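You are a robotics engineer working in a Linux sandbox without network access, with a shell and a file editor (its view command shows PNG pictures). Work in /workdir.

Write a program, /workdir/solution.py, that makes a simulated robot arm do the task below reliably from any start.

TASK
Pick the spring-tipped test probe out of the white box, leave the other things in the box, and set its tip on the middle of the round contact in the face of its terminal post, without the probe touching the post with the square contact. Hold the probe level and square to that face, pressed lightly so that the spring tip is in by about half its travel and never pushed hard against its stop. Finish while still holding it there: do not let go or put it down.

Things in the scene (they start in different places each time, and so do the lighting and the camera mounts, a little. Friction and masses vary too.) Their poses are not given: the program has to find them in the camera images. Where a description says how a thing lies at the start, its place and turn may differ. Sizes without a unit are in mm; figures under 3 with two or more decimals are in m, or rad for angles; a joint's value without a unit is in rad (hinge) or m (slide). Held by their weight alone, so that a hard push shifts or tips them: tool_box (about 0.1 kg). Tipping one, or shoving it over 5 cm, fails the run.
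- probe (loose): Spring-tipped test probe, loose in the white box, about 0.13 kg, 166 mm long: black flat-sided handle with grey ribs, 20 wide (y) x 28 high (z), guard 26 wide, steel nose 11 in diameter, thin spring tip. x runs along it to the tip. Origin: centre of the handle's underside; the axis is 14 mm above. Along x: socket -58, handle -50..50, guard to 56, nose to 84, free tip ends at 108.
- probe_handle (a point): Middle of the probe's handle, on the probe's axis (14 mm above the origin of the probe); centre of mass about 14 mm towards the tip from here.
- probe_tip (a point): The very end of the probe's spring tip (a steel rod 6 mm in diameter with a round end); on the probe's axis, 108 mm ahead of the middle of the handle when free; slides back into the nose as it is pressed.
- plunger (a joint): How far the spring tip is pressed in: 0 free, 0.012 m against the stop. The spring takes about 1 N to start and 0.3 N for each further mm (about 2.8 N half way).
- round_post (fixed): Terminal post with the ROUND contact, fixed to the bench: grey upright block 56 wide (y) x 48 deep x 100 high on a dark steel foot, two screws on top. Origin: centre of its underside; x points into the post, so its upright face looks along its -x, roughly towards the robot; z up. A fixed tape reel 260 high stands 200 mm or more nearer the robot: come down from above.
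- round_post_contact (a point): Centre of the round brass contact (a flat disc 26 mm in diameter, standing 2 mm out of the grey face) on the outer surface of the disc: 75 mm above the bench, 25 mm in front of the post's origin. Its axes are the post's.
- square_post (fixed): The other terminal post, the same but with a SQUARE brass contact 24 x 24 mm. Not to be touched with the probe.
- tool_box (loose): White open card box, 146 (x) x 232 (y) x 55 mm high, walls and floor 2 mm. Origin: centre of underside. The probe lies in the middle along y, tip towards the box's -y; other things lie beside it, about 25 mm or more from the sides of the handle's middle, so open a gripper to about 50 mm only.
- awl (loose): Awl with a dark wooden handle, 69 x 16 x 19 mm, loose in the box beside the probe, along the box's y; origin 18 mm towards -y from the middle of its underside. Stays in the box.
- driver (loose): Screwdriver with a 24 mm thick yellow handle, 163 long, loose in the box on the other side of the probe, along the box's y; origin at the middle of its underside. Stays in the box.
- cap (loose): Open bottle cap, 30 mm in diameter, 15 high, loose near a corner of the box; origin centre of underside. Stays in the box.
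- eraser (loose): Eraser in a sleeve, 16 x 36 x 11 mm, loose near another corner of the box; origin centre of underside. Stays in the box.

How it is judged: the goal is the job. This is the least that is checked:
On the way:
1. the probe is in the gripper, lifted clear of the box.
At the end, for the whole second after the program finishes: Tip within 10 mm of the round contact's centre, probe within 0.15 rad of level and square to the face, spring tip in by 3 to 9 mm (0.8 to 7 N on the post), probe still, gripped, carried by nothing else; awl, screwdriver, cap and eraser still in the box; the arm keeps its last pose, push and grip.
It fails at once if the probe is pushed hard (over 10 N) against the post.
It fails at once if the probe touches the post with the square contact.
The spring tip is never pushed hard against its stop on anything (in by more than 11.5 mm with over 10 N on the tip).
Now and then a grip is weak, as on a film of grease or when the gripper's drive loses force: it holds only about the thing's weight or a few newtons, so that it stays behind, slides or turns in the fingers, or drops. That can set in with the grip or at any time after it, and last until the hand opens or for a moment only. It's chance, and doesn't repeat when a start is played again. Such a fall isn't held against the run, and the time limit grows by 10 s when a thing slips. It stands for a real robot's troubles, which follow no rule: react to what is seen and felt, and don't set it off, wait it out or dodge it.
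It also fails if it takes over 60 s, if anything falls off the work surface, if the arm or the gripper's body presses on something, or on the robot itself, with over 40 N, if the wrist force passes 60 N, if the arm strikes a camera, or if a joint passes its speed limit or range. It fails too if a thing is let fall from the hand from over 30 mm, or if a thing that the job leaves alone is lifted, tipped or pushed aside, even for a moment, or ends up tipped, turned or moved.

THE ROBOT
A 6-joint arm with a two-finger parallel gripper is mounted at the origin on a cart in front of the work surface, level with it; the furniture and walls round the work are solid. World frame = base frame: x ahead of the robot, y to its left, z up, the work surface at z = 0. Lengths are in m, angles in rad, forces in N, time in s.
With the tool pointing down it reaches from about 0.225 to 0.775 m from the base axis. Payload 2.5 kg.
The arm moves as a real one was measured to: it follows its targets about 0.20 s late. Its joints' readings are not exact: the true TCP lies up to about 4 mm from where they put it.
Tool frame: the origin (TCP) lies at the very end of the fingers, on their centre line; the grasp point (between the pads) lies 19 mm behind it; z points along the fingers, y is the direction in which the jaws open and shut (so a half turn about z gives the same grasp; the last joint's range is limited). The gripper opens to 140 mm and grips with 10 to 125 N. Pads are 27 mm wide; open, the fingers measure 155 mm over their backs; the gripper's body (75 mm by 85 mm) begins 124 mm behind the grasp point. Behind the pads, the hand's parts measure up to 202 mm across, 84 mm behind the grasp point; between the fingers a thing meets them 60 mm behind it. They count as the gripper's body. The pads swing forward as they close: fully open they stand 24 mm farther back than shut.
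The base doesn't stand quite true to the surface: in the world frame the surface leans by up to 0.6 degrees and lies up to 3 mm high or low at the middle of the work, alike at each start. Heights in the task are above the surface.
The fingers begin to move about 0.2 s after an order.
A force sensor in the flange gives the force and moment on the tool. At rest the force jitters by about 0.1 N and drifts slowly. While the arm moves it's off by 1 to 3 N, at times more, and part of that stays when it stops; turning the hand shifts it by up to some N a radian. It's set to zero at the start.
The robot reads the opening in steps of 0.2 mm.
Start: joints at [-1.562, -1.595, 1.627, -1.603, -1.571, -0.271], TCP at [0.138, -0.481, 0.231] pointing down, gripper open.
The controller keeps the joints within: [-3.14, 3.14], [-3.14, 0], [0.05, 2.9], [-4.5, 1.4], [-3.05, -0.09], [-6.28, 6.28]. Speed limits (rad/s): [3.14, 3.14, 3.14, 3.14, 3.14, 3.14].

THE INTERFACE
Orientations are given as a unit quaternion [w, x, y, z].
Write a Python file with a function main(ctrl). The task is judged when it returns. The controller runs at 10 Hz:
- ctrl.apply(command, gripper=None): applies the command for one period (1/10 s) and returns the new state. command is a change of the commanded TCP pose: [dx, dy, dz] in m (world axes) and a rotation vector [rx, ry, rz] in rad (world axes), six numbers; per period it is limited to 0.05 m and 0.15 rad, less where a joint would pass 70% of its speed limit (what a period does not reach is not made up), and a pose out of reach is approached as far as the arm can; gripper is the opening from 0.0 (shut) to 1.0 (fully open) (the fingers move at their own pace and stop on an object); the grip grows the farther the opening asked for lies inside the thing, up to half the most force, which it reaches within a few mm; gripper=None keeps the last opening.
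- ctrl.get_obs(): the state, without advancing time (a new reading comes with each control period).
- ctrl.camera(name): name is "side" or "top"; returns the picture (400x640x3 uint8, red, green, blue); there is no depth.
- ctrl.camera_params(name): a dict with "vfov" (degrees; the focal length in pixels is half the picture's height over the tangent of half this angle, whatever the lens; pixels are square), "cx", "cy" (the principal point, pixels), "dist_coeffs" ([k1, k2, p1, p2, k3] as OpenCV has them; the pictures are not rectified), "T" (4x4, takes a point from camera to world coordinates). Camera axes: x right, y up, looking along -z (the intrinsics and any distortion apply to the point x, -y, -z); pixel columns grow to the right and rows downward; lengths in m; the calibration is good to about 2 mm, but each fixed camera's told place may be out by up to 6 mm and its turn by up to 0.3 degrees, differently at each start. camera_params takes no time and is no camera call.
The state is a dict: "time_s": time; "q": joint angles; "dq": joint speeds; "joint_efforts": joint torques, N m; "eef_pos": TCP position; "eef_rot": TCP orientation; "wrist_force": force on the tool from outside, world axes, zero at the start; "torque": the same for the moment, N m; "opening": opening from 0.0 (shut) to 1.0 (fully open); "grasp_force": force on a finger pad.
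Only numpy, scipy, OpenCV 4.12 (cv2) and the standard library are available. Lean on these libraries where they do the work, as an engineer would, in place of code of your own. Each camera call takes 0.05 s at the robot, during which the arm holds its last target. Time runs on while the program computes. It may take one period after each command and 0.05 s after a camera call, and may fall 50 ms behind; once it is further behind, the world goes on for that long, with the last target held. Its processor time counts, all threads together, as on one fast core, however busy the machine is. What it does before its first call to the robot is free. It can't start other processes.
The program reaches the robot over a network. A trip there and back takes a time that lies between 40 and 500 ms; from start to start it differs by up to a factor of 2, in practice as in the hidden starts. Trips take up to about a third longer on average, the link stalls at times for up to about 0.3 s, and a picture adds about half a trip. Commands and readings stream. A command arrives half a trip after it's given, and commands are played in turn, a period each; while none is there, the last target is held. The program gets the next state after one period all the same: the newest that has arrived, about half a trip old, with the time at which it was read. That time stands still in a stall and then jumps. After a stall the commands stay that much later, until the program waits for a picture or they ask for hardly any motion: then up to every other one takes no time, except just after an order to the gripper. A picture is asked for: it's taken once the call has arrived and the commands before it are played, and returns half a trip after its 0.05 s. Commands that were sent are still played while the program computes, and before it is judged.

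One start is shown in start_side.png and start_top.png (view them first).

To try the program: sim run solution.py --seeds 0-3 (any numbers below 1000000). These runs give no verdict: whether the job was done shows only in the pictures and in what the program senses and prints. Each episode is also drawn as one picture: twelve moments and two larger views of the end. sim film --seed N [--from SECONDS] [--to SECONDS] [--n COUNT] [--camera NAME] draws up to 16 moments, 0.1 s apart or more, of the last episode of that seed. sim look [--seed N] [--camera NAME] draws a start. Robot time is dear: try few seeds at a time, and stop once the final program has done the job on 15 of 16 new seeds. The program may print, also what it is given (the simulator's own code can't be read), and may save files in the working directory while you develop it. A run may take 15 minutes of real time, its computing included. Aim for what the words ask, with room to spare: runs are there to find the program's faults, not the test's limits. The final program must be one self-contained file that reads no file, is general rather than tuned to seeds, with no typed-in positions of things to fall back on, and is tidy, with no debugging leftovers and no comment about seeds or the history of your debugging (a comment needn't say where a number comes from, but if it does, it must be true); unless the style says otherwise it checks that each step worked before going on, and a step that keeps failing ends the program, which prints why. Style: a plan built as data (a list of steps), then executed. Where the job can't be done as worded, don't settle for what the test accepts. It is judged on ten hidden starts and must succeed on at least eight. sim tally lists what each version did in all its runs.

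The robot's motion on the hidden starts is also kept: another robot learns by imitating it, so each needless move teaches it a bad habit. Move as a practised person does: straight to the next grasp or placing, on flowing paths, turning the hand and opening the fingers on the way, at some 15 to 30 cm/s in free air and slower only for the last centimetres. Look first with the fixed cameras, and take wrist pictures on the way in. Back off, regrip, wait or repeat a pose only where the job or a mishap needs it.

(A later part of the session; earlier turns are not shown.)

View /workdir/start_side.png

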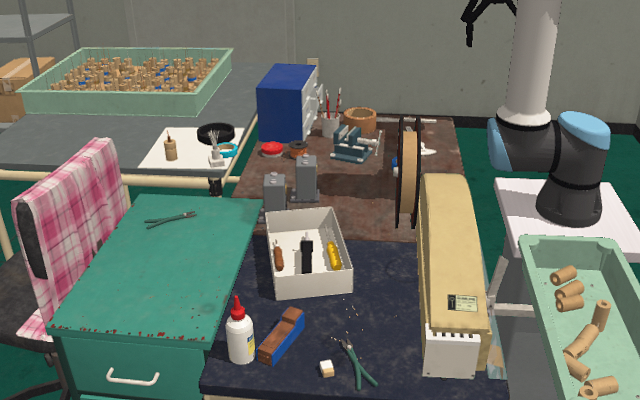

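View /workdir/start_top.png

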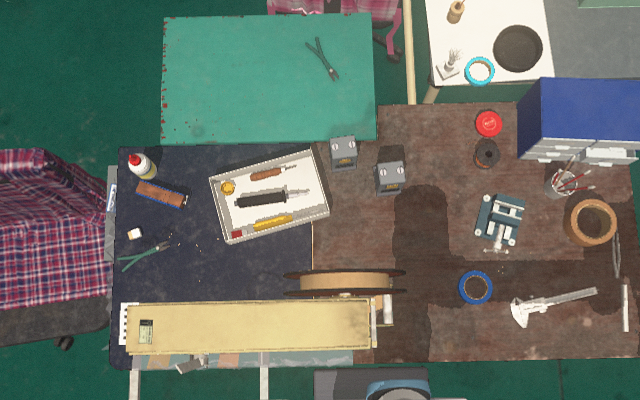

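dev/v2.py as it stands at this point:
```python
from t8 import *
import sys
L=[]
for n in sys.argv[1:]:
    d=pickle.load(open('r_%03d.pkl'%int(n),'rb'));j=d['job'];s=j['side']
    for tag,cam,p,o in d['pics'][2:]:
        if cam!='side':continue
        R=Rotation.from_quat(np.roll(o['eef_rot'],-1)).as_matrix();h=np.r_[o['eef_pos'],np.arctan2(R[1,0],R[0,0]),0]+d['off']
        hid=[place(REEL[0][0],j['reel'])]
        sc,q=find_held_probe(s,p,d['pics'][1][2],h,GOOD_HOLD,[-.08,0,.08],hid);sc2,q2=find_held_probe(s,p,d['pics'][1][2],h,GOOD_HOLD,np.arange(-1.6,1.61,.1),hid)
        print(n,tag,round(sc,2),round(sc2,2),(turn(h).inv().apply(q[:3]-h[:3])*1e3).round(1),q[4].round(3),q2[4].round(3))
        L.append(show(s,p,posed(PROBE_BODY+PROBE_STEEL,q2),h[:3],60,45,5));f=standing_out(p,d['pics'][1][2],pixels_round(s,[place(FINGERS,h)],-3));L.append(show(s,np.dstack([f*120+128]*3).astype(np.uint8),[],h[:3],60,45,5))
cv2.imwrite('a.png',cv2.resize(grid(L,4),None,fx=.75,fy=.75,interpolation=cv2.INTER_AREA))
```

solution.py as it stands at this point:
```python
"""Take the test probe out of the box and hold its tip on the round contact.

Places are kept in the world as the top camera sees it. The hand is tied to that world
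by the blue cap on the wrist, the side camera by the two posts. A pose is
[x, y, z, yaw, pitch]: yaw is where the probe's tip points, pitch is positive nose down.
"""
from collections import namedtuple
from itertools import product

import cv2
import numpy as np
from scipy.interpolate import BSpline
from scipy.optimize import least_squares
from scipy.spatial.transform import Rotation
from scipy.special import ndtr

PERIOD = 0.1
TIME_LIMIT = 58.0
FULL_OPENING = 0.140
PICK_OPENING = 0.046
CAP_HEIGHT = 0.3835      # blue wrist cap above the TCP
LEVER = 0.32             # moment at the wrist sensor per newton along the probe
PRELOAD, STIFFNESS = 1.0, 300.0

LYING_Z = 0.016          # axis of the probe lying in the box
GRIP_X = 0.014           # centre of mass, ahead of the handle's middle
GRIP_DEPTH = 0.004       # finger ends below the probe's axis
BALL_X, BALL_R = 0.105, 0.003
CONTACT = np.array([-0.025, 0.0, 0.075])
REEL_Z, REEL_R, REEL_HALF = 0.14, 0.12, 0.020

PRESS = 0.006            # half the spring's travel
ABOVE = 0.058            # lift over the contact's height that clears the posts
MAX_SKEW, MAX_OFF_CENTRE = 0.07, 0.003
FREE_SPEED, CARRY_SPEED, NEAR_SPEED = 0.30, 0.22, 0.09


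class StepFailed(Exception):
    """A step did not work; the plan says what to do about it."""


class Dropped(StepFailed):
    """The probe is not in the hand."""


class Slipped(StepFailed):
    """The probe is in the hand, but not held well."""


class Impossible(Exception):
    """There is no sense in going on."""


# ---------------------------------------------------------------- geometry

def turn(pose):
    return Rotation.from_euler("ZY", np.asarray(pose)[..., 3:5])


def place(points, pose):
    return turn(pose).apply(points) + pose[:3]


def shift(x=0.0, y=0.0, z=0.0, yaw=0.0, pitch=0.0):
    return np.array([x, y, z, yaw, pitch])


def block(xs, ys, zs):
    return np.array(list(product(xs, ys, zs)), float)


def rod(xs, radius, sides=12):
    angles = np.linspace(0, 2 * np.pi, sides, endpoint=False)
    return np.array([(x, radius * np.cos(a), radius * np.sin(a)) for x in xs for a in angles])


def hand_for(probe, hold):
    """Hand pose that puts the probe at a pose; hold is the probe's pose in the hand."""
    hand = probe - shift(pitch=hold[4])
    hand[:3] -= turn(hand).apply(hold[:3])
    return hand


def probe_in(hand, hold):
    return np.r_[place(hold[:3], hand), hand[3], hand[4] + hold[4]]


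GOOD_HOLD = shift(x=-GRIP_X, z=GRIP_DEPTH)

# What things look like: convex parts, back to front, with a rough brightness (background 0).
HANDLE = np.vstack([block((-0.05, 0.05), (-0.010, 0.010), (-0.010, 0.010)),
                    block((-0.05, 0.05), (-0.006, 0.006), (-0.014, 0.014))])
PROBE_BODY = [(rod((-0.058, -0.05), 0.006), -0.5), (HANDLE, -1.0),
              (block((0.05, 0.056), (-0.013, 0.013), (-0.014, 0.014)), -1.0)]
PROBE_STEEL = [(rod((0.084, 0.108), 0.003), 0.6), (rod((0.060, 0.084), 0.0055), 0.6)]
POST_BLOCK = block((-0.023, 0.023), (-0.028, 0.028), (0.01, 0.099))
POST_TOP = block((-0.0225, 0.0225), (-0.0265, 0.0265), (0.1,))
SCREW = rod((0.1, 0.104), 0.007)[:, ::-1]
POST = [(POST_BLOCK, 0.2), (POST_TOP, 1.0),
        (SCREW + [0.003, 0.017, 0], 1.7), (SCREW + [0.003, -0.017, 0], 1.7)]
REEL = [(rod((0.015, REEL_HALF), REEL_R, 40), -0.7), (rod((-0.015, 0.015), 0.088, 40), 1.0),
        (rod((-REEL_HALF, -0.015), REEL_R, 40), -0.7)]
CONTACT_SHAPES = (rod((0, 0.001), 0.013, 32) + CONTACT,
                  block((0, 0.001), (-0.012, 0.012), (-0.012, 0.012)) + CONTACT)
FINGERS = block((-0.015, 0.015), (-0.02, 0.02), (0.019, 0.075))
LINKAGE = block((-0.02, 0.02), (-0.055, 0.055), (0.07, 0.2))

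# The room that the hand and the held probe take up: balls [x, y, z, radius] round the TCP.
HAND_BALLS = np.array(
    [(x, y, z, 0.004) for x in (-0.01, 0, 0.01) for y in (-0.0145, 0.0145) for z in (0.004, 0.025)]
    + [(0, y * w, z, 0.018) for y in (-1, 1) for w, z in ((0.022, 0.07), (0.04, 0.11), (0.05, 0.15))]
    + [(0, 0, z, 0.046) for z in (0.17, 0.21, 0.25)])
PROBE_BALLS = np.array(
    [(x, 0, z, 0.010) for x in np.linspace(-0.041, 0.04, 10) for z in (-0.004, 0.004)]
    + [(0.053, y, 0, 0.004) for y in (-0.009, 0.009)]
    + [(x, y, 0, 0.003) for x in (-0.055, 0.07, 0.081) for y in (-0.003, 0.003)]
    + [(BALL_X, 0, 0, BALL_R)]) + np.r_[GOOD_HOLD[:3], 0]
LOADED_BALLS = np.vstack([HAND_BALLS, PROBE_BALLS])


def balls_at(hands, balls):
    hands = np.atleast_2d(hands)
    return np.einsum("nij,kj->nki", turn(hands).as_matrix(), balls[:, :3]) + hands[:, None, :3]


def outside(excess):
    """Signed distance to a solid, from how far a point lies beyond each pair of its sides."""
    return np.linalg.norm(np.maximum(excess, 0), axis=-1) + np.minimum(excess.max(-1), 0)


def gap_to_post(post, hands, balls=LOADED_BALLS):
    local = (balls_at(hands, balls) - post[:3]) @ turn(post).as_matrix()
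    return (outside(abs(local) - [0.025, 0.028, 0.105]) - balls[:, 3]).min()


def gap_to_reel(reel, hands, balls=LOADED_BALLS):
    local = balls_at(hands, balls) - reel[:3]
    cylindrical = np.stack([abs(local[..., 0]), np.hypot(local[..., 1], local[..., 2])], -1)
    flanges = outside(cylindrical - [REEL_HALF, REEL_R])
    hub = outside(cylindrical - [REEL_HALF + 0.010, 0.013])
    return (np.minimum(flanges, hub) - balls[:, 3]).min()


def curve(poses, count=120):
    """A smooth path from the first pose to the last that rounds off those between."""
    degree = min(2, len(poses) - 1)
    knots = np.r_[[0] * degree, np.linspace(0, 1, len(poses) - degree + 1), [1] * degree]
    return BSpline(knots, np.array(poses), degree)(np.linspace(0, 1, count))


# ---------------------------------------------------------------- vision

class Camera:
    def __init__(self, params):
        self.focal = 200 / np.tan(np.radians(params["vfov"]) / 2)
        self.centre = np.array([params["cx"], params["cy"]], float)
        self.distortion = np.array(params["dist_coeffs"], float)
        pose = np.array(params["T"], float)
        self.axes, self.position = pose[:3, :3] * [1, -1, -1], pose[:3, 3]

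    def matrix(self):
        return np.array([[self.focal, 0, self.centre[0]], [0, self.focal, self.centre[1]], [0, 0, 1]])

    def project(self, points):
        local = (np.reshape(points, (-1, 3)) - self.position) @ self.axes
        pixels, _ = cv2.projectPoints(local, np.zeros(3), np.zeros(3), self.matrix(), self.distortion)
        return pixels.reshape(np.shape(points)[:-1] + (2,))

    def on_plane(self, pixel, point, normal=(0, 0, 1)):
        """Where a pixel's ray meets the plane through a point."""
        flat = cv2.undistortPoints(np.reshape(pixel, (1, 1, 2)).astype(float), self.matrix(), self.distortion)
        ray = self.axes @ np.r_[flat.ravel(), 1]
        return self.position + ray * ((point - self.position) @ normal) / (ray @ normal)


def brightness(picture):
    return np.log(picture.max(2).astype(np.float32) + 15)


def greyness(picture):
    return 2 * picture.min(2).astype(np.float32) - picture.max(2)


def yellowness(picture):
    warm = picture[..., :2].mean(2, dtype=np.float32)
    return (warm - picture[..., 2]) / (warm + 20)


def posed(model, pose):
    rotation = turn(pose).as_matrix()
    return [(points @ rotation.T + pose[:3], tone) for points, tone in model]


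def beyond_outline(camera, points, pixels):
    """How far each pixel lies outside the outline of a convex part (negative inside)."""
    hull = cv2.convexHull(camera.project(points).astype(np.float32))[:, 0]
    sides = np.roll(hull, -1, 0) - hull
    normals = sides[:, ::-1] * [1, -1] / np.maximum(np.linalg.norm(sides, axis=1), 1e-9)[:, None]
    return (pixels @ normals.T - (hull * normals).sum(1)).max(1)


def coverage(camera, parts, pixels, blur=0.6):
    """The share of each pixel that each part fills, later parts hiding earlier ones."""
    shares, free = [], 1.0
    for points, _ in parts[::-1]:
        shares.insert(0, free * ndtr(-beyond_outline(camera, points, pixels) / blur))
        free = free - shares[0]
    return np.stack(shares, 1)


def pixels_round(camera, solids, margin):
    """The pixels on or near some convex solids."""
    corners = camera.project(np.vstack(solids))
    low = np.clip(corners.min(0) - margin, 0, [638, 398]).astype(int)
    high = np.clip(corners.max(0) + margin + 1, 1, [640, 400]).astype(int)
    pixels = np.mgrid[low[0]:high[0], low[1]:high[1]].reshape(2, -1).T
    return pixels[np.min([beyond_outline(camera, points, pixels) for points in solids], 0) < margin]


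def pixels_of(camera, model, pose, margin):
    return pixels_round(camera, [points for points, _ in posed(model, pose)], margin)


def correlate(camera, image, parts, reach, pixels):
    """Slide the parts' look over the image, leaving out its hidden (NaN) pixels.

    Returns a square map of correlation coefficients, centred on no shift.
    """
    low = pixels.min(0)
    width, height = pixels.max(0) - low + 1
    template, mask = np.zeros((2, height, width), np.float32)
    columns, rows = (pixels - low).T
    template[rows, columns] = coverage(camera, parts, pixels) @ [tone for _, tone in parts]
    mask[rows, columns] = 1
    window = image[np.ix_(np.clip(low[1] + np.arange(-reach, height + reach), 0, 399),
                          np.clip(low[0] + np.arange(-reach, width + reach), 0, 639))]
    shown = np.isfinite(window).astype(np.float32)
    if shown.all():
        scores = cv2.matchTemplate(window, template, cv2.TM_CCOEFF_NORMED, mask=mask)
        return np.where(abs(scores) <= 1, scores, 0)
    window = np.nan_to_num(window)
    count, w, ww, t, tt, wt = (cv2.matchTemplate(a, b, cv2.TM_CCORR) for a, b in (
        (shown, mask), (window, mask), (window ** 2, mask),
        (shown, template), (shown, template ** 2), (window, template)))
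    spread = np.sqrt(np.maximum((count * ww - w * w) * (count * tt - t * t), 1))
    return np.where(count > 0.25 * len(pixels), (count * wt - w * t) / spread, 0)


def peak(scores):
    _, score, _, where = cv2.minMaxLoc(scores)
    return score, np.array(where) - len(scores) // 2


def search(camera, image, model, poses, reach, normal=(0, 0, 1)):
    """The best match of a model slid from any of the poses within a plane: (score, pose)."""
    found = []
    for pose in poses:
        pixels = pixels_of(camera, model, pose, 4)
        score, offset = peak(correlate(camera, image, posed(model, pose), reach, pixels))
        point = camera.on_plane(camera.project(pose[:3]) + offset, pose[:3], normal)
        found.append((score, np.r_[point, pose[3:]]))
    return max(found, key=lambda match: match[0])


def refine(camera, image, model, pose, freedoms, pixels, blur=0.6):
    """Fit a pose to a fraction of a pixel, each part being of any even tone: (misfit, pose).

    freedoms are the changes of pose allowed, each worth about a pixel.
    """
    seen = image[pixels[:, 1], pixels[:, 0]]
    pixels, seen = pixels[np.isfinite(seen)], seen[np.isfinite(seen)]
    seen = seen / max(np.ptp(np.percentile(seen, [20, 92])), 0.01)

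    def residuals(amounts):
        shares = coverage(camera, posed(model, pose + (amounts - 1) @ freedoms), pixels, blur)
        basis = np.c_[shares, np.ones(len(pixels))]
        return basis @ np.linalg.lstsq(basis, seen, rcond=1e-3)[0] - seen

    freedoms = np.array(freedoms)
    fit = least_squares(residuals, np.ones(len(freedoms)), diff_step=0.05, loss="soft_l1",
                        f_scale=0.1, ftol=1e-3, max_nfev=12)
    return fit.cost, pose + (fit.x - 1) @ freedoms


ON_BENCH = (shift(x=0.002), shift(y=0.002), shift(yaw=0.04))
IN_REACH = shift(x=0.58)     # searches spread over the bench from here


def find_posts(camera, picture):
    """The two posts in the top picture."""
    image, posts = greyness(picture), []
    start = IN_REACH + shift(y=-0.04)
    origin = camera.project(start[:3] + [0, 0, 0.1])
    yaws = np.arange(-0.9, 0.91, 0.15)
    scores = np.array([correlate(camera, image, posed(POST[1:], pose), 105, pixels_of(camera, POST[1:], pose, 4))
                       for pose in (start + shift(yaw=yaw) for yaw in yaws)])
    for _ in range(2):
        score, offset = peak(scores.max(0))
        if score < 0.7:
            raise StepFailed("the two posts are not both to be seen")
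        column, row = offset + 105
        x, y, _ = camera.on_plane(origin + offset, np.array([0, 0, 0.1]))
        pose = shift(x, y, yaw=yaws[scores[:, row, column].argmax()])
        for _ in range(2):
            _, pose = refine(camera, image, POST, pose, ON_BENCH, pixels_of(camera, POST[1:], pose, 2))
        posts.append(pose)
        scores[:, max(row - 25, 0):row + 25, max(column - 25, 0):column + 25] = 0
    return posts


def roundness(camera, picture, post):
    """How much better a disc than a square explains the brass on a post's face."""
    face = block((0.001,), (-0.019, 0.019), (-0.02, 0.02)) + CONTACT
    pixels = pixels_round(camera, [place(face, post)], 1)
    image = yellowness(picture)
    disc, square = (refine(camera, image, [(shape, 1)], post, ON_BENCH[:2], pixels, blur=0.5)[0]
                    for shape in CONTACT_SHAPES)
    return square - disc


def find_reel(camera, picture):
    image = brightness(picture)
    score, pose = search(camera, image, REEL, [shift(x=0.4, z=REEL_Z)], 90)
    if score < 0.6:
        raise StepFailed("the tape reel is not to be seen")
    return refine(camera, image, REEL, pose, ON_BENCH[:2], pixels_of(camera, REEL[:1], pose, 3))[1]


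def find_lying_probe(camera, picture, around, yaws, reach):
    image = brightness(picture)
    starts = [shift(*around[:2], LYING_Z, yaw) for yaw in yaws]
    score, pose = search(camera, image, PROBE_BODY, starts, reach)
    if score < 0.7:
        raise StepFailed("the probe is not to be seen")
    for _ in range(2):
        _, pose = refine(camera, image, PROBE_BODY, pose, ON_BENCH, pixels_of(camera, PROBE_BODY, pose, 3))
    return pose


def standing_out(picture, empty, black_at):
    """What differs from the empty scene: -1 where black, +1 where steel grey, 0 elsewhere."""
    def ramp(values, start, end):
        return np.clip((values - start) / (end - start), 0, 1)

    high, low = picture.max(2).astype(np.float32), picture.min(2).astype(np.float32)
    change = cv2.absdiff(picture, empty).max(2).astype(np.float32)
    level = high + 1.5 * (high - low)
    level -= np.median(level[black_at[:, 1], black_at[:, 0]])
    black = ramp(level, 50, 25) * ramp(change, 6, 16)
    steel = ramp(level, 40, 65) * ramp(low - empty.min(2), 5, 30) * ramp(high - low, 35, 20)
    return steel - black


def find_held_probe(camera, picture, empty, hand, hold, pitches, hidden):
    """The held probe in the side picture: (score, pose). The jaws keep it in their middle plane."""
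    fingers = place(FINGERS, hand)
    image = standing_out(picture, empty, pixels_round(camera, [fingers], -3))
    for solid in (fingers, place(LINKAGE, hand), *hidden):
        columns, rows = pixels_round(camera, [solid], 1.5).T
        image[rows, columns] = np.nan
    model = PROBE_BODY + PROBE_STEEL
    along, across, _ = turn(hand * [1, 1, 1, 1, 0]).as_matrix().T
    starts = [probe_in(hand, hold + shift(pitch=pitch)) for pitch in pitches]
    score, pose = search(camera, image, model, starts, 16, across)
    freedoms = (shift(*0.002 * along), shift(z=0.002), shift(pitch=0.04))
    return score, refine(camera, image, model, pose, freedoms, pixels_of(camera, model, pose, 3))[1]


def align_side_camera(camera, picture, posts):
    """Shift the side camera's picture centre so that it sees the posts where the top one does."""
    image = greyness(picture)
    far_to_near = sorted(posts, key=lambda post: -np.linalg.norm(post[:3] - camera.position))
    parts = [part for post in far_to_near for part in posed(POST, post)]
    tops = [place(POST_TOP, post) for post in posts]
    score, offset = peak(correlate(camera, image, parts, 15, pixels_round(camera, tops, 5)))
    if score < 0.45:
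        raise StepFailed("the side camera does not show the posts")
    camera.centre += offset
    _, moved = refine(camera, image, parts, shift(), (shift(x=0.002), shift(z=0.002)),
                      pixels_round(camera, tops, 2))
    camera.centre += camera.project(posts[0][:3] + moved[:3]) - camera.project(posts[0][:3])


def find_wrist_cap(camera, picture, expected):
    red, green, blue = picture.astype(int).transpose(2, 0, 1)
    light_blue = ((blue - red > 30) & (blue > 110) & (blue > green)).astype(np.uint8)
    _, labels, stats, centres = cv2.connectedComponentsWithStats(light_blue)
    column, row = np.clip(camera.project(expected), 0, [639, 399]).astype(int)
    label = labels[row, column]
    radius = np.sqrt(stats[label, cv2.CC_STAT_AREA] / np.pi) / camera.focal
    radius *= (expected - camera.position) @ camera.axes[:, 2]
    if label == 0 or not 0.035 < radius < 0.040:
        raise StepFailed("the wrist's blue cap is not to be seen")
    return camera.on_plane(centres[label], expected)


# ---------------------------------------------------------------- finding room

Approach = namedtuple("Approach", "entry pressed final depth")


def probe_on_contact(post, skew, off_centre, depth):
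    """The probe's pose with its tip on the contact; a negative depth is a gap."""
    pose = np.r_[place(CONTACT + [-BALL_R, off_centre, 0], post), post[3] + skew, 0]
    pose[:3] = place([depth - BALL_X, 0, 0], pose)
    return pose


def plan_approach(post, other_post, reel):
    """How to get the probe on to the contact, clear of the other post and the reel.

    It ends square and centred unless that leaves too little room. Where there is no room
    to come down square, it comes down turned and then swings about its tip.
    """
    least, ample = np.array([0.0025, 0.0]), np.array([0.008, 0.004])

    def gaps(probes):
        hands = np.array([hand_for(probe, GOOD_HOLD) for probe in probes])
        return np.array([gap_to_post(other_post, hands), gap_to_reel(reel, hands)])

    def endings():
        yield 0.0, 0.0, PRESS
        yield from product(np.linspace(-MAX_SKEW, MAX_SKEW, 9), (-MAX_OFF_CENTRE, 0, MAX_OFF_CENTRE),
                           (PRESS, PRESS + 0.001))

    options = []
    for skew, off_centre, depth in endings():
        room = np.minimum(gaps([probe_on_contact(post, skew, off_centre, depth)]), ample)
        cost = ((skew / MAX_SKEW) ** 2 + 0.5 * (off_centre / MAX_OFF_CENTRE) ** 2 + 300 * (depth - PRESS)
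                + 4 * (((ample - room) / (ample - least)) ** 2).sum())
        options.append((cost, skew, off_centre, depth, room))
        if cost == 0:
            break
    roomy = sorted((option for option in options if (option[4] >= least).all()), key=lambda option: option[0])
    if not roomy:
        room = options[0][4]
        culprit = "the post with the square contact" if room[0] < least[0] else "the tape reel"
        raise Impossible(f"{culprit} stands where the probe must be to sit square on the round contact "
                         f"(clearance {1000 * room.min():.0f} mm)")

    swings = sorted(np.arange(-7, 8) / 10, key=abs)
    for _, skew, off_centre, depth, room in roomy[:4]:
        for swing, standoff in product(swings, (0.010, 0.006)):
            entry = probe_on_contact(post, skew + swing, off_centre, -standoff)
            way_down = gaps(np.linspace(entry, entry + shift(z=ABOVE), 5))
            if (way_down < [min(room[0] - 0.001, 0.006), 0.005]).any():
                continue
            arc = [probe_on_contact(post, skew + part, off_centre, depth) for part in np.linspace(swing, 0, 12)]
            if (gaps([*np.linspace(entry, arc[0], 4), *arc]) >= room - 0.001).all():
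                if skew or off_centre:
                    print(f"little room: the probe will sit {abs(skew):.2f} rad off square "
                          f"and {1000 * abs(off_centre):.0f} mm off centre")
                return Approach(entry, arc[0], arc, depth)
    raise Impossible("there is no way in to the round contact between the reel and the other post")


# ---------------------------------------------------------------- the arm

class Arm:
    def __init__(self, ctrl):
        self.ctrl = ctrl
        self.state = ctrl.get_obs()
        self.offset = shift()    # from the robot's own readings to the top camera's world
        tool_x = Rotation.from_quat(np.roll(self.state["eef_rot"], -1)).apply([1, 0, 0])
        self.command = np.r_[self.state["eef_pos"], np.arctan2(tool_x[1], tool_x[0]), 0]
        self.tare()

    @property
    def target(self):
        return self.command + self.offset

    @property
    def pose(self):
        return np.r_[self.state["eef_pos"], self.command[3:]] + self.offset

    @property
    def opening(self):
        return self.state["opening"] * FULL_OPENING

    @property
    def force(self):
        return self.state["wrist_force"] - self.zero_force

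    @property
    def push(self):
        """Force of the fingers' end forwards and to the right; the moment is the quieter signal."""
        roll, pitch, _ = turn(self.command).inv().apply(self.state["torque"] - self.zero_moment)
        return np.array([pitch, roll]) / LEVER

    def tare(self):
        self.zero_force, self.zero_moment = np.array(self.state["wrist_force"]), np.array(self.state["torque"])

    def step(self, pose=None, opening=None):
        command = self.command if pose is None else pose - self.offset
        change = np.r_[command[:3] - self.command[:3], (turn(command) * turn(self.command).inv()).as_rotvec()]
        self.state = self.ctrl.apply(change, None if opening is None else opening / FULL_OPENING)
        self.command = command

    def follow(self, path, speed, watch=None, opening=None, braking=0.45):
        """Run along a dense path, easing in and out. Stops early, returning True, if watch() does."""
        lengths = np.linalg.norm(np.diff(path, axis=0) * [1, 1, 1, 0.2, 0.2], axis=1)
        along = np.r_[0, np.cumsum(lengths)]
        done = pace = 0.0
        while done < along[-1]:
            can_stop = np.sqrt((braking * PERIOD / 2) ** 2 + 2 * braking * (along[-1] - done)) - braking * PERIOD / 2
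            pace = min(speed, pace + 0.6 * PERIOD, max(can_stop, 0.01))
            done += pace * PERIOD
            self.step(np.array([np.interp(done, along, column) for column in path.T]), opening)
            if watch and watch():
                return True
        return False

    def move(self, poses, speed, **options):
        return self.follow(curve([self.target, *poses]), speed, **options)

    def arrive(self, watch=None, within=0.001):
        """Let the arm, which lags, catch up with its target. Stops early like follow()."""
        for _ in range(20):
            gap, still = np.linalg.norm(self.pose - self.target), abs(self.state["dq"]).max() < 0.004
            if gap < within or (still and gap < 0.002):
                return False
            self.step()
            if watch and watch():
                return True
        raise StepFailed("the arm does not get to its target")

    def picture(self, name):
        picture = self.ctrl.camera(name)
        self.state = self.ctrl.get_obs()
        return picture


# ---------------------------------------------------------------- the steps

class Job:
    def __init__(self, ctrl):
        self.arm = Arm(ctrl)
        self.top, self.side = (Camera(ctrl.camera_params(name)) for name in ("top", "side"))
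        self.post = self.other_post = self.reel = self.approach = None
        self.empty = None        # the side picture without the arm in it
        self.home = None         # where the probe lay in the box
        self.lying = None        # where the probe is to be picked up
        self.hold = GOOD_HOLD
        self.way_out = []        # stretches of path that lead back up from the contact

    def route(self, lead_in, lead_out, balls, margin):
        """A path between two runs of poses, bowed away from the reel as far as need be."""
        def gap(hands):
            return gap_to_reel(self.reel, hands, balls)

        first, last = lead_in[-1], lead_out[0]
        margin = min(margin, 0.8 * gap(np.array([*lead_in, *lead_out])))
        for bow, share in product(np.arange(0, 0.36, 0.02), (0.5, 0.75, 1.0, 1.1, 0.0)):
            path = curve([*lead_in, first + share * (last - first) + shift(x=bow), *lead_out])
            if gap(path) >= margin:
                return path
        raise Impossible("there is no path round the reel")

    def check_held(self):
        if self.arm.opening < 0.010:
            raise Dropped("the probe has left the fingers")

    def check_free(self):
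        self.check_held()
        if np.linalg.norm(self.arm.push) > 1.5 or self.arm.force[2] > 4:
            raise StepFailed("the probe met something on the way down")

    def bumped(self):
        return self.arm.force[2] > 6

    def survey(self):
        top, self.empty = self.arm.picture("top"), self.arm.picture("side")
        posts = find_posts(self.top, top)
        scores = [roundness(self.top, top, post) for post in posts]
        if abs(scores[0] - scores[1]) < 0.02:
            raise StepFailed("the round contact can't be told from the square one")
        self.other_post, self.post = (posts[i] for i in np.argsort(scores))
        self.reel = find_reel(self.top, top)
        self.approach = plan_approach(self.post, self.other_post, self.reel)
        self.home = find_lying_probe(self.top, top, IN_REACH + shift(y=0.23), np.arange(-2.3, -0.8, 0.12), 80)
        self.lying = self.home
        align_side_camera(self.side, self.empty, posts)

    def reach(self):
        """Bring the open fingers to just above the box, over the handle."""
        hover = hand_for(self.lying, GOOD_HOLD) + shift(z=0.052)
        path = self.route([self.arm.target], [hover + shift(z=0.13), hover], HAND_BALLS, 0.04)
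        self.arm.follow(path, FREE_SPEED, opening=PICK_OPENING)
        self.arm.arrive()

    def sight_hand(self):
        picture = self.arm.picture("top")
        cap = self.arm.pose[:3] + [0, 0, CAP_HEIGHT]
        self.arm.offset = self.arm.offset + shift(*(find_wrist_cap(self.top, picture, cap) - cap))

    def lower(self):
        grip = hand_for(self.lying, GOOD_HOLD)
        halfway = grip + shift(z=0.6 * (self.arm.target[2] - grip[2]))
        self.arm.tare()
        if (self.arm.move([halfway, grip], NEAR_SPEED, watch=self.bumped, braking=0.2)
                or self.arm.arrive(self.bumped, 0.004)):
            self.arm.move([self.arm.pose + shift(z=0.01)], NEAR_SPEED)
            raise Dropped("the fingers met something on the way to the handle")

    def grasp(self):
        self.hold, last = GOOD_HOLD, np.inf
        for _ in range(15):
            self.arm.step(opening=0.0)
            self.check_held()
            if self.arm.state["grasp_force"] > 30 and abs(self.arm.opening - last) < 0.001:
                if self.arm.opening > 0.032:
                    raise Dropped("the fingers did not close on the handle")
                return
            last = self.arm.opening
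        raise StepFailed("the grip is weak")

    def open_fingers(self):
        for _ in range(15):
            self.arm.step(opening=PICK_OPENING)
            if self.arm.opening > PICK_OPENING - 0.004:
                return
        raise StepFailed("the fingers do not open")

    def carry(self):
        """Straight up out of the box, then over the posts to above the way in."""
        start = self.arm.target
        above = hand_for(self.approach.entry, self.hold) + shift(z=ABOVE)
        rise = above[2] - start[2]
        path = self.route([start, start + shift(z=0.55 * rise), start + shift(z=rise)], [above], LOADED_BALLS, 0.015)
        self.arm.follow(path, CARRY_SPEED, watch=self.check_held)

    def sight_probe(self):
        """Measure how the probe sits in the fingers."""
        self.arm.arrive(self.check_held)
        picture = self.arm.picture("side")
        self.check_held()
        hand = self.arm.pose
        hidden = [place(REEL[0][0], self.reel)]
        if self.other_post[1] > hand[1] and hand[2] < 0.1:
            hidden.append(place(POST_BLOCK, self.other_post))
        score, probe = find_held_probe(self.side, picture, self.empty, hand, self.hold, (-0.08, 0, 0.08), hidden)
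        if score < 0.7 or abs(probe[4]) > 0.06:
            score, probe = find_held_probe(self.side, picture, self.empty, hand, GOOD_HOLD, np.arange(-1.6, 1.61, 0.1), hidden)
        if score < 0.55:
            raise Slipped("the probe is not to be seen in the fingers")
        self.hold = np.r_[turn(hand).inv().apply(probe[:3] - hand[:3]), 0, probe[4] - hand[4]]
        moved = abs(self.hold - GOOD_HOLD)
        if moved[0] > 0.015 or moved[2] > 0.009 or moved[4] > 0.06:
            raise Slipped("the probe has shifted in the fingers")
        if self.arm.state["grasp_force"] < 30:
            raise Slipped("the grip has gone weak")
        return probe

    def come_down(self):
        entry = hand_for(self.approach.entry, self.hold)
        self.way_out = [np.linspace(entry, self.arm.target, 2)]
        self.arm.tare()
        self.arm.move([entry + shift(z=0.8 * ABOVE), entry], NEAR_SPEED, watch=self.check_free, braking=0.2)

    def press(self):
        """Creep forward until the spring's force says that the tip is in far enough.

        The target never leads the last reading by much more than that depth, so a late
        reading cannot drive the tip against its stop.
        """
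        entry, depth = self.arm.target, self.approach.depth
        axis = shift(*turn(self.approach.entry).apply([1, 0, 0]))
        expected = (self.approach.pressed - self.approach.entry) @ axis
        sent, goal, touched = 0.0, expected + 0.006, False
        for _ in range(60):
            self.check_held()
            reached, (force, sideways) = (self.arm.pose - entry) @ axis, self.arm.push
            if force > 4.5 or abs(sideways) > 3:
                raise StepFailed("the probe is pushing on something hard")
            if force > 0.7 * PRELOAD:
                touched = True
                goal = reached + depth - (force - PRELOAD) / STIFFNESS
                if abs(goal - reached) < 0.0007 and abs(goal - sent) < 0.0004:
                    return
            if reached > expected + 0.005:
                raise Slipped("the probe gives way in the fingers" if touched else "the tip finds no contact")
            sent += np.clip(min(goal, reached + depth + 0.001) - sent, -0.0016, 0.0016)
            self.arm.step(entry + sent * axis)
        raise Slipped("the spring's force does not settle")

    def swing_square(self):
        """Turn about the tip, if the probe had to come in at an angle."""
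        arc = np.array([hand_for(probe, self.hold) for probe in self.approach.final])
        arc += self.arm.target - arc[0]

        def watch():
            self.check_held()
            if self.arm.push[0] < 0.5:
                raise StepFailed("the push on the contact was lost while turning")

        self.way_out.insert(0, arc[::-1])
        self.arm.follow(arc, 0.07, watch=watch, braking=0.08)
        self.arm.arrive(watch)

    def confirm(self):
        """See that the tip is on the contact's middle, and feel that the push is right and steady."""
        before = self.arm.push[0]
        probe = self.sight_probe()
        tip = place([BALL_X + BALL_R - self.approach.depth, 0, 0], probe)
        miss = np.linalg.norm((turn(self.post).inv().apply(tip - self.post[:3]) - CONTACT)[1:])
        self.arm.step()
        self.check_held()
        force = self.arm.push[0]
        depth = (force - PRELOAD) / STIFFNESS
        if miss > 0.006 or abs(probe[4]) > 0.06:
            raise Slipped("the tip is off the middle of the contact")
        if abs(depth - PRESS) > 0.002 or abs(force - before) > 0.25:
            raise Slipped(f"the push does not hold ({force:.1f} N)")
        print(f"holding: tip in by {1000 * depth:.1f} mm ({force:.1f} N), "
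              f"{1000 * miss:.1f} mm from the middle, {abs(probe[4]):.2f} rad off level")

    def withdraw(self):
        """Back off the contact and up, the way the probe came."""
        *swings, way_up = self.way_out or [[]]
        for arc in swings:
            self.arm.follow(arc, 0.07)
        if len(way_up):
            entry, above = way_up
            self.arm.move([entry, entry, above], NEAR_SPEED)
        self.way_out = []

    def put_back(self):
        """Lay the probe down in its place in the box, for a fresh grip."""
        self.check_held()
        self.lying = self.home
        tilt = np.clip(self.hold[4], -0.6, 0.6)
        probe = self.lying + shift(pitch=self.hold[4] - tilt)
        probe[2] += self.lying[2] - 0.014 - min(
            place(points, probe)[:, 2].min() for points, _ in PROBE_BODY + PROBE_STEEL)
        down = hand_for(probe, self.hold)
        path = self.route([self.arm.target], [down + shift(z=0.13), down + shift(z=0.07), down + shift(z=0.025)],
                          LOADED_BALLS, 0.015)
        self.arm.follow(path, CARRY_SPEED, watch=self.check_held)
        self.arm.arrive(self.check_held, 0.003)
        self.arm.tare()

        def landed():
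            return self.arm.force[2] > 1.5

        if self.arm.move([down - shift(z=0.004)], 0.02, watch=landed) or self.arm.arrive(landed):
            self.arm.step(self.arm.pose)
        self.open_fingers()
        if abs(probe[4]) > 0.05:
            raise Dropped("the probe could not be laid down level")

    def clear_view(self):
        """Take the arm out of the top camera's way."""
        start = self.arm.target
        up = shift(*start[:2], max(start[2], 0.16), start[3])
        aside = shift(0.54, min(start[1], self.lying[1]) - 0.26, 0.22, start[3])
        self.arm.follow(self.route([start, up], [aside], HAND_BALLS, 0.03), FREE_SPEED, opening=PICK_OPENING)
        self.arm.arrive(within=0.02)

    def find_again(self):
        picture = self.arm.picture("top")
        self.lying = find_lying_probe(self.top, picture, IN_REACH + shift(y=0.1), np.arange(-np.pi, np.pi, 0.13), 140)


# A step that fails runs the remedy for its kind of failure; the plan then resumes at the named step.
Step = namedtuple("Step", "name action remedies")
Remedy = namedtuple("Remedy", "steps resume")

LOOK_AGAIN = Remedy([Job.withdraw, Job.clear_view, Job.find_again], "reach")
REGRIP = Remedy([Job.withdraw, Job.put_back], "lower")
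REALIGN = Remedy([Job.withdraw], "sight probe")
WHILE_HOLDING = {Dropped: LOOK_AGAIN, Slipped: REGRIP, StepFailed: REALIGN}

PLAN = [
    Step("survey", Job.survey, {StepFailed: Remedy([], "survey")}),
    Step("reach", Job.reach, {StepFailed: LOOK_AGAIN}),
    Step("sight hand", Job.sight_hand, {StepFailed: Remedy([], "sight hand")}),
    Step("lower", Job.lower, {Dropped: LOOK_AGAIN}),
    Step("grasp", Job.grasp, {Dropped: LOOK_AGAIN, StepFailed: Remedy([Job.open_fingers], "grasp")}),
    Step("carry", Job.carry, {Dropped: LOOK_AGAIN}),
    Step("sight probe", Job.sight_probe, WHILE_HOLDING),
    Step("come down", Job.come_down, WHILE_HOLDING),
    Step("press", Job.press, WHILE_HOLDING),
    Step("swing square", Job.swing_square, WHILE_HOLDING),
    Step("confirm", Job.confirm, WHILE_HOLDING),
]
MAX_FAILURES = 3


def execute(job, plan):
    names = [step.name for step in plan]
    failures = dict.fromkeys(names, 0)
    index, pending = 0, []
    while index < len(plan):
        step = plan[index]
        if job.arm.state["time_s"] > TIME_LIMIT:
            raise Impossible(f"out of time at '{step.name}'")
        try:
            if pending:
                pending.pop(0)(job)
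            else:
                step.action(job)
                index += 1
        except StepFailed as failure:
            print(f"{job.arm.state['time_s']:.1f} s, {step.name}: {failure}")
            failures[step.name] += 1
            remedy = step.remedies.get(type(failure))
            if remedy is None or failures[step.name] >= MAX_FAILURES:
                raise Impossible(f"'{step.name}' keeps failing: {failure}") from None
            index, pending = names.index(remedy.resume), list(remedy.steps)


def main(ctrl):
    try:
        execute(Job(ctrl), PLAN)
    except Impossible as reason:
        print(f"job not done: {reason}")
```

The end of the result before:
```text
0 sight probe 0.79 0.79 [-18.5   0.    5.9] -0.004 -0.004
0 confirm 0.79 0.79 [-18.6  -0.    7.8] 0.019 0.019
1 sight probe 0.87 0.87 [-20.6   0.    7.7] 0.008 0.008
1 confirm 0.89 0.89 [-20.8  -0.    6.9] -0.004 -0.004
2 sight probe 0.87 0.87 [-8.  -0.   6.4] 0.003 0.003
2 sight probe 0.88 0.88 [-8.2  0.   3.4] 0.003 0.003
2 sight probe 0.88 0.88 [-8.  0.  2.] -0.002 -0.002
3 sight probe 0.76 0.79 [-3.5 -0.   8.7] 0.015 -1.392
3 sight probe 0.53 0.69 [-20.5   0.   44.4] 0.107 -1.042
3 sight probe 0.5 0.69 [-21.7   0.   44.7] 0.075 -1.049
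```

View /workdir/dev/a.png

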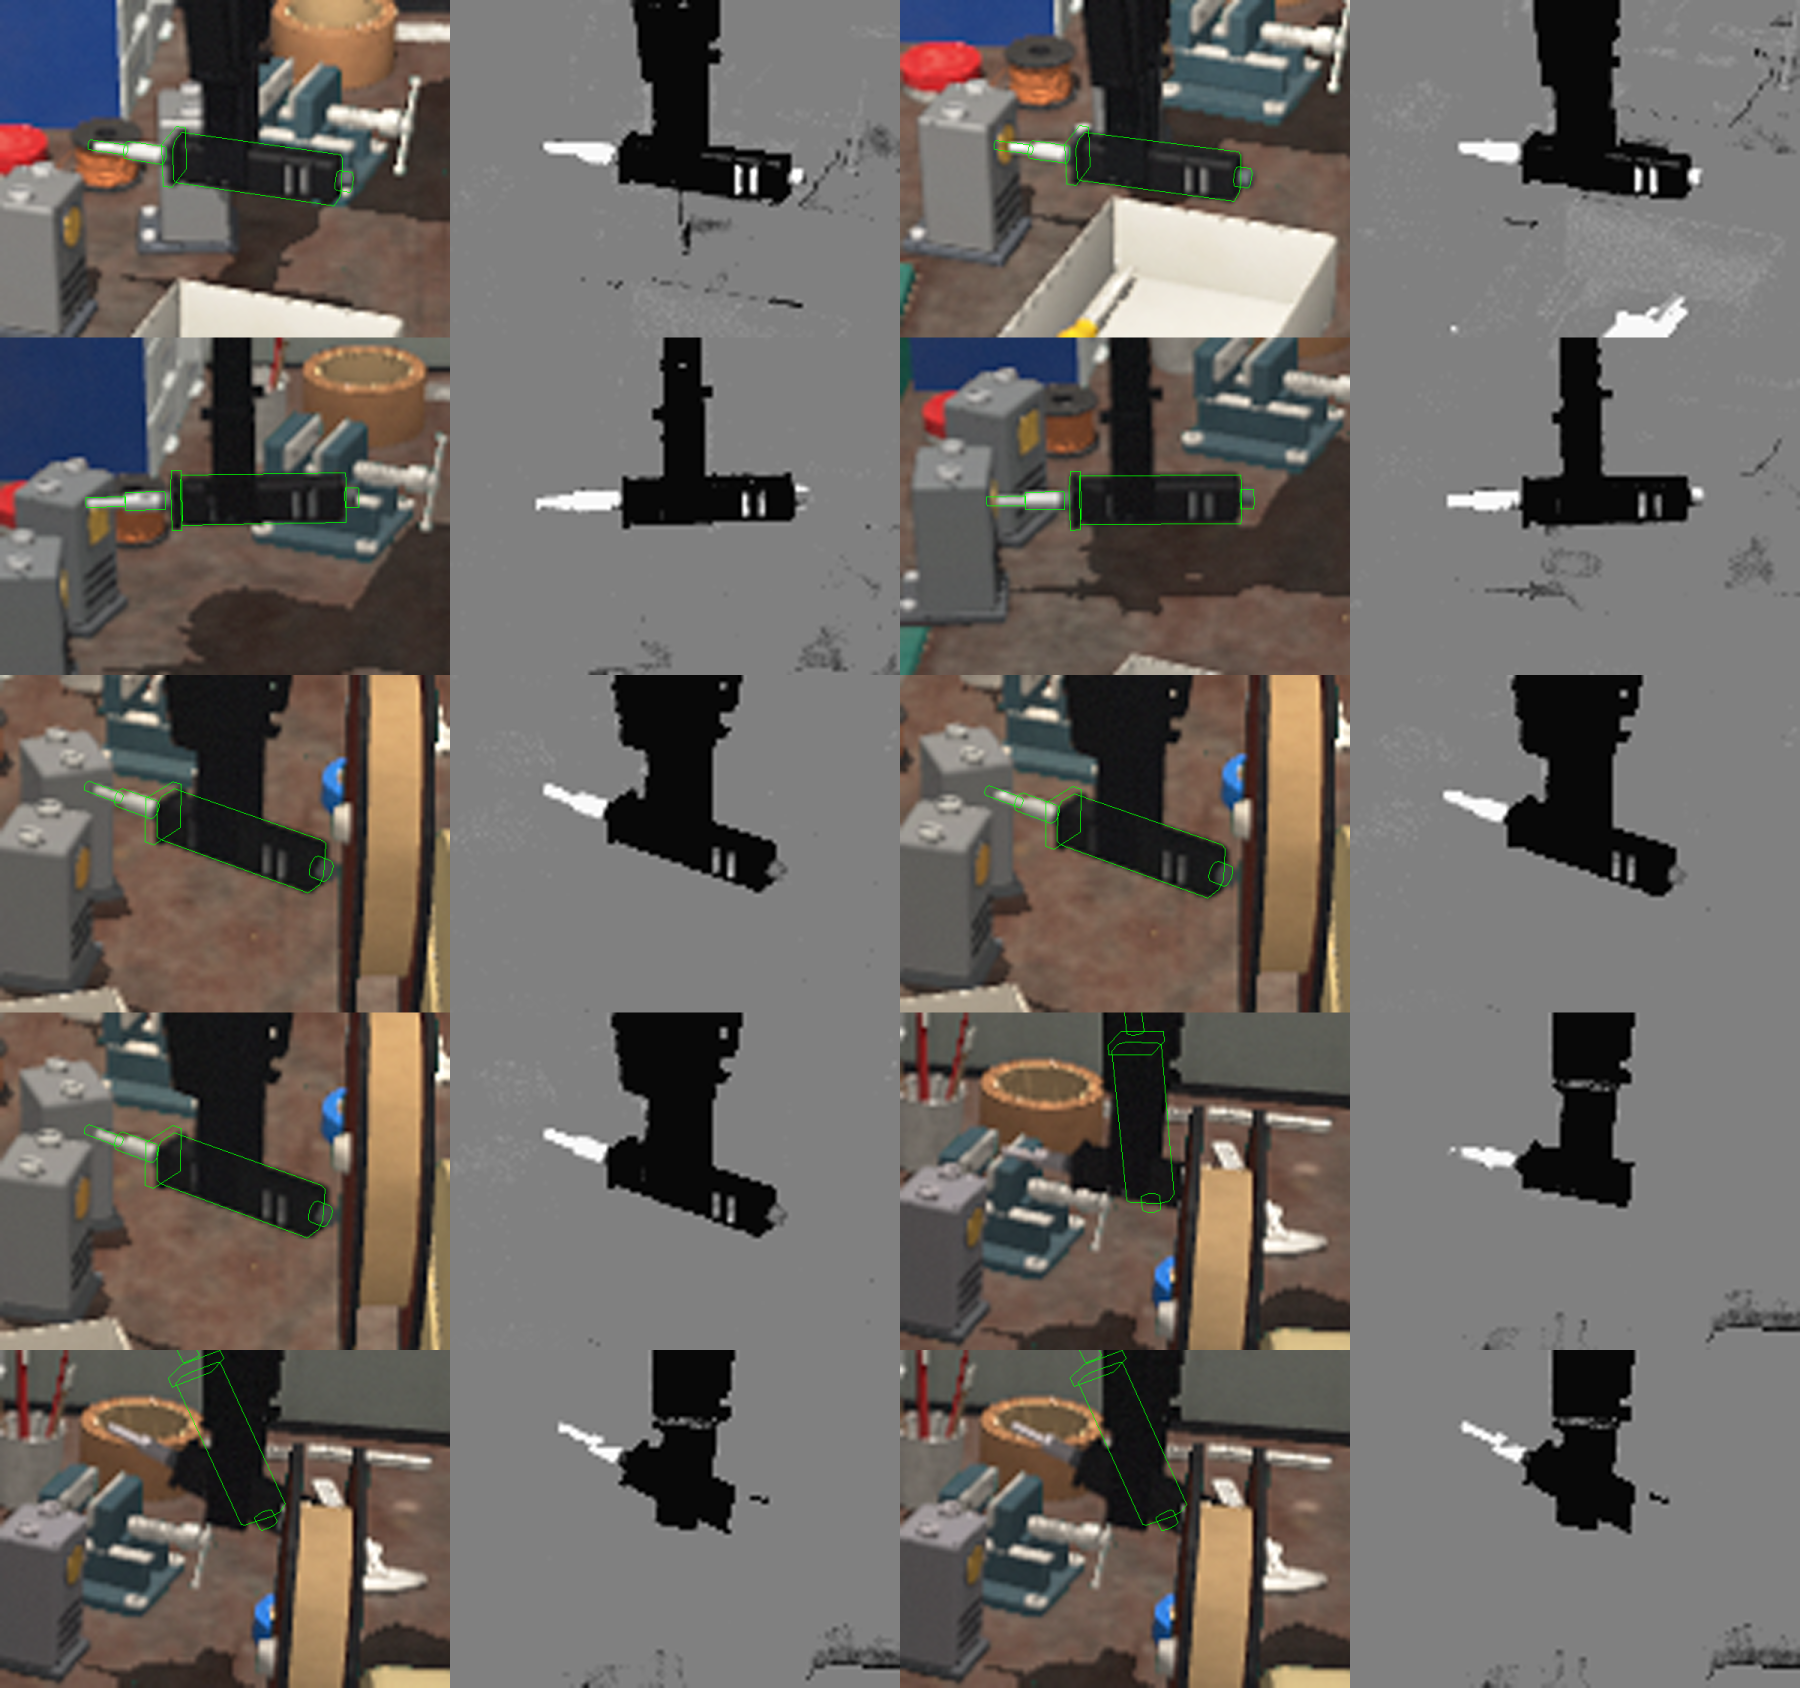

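```bash
cd /workdir; python3 - <<'E'
s=open('solution.py').read()
i=s.index("def correlate");j=s.index("def peak")
s=s[:i]+'''def likeness(window, template, mask):
    """Correlation coefficient: for images of unknown contrast."""
    scores = cv2.matchTemplate(window, template, cv2.TM_CCOEFF_NORMED, mask=mask)
    return np.where(abs(scores) <= 1, scores, 0)


def evidence(window, template, _mask):
    """Pixels for less pixels against: for images in the template's own tones, NaN where hidden."""
    return (2 * cv2.matchTemplate(np.nan_to_num(window), template, cv2.TM_CCORR)
            - cv2.matchTemplate(np.isfinite(window).astype(np.float32), template ** 2, cv2.TM_CCORR))


def correlate(camera, image, parts, reach, pixels, measure=likeness):
    """Slide the parts' look over the image. Returns a square map of scores, centred on no shift."""
    low = pixels.min(0)
    width, height = pixels.max(0) - low + 1
    template, mask = np.zeros((2, height, width), np.float32)
    columns, rows = (pixels - low).T
    template[rows, columns] = coverage(camera, parts, pixels) @ [tone for _, tone in parts]
    mask[rows, columns] = 1
    window = image[np.ix_(np.clip(low[1] + np.arange(-reach, height + reach), 0, 399),
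                          np.clip(low[0] + np.arange(-reach, width + reach), 0, 639))]
    return measure(window, template, mask)


'''+s[j:]
s=s.replace("normal=(0, 0, 1)):\n    \"\"\"The best","normal=(0, 0, 1), measure=likeness):\n    \"\"\"The best").replace("posed(model, pose), reach, pixels))","posed(model, pose), reach, pixels, measure))")
s=s.replace("0.003), 0.6), (rod((0.060, 0.084), 0.0055), 0.6)]","0.003), 1.0), (rod((0.060, 0.084), 0.0055), 1.0)]")
s=s.replace('''    score, pose = search(camera, image, model, starts, 16, across)
    freedoms = (shift(*0.002 * along), shift(z=0.002), shift(pitch=0.04))
    return score, refine(camera, image, model, pose, freedoms, pixels_of(camera, model, pose, 3))[1]
''','''    _, pose = search(camera, image, model, starts, 16, across, evidence)
    pixels = pixels_of(camera, model, pose, 3)
    pixels = pixels[np.isfinite(image[pixels[:, 1], pixels[:, 0]])]
    _, pose = refine(camera, image, model, pose, (shift(*0.002 * along), shift(z=0.002), shift(pitch=0.04)), pixels)
    expected = coverage(camera, posed(model, pose), pixels) @ [tone for _, tone in model]
    return np.corrcoef(expected, image[pixels[:, 1], pixels[:, 0]])[0, 1], pose
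''').replace('''    pixels, seen = pixels[np.isfinite(seen)], seen[np.isfinite(seen)]
''','')
open('solution.py','w').write(s)
s=open('dev/v2.py').read()
s=s.replace("L.append(show(s,np.dstack([f*120+128]*3).astype(np.uint8),[],","L.append(show(s,np.dstack([f*120+128]*3).astype(np.uint8),[(x,0) for x in hid+[place(FINGERS,h),place(LINKAGE,h)]]+posed(PROBE_BODY+PROBE_STEEL,q),")
open('dev/v2.py','w').write(s)
E
cd dev; python3 v2.py 0 1 2 3;python3 v2.py 3 >/dev/null
```

View /workdir/dev/a.png

```text
0 sight probe 0.81 0.81 [-18.5   0.    5.9] -0.004 -0.004
0 confirm 0.8 0.8 [-18.6  -0.    7.8] 0.019 0.019
1 sight probe 0.89 0.89 [-20.6   0.    7.7] 0.008 0.008
1 confirm 0.9 0.9 [-20.8  -0.    6.9] -0.004 -0.004
2 sight probe 0.87 0.87 [-8.  -0.   6.4] 0.003 0.003
2 sight probe 0.89 0.89 [-8.2  0.   3.4] 0.003 0.003
2 sight probe 0.89 0.89 [-8.  0.  2.] -0.002 -0.002
3 sight probe 0.69 0.69 [-3.  -0.   8.3] 0.011 0.011
3 sight probe 0.33 0.58 [-20.5   0.   44.4] 0.107 -0.272
3 sight probe 0.35 0.69 [-21.6   0.   45.1] 0.076 -0.292
```

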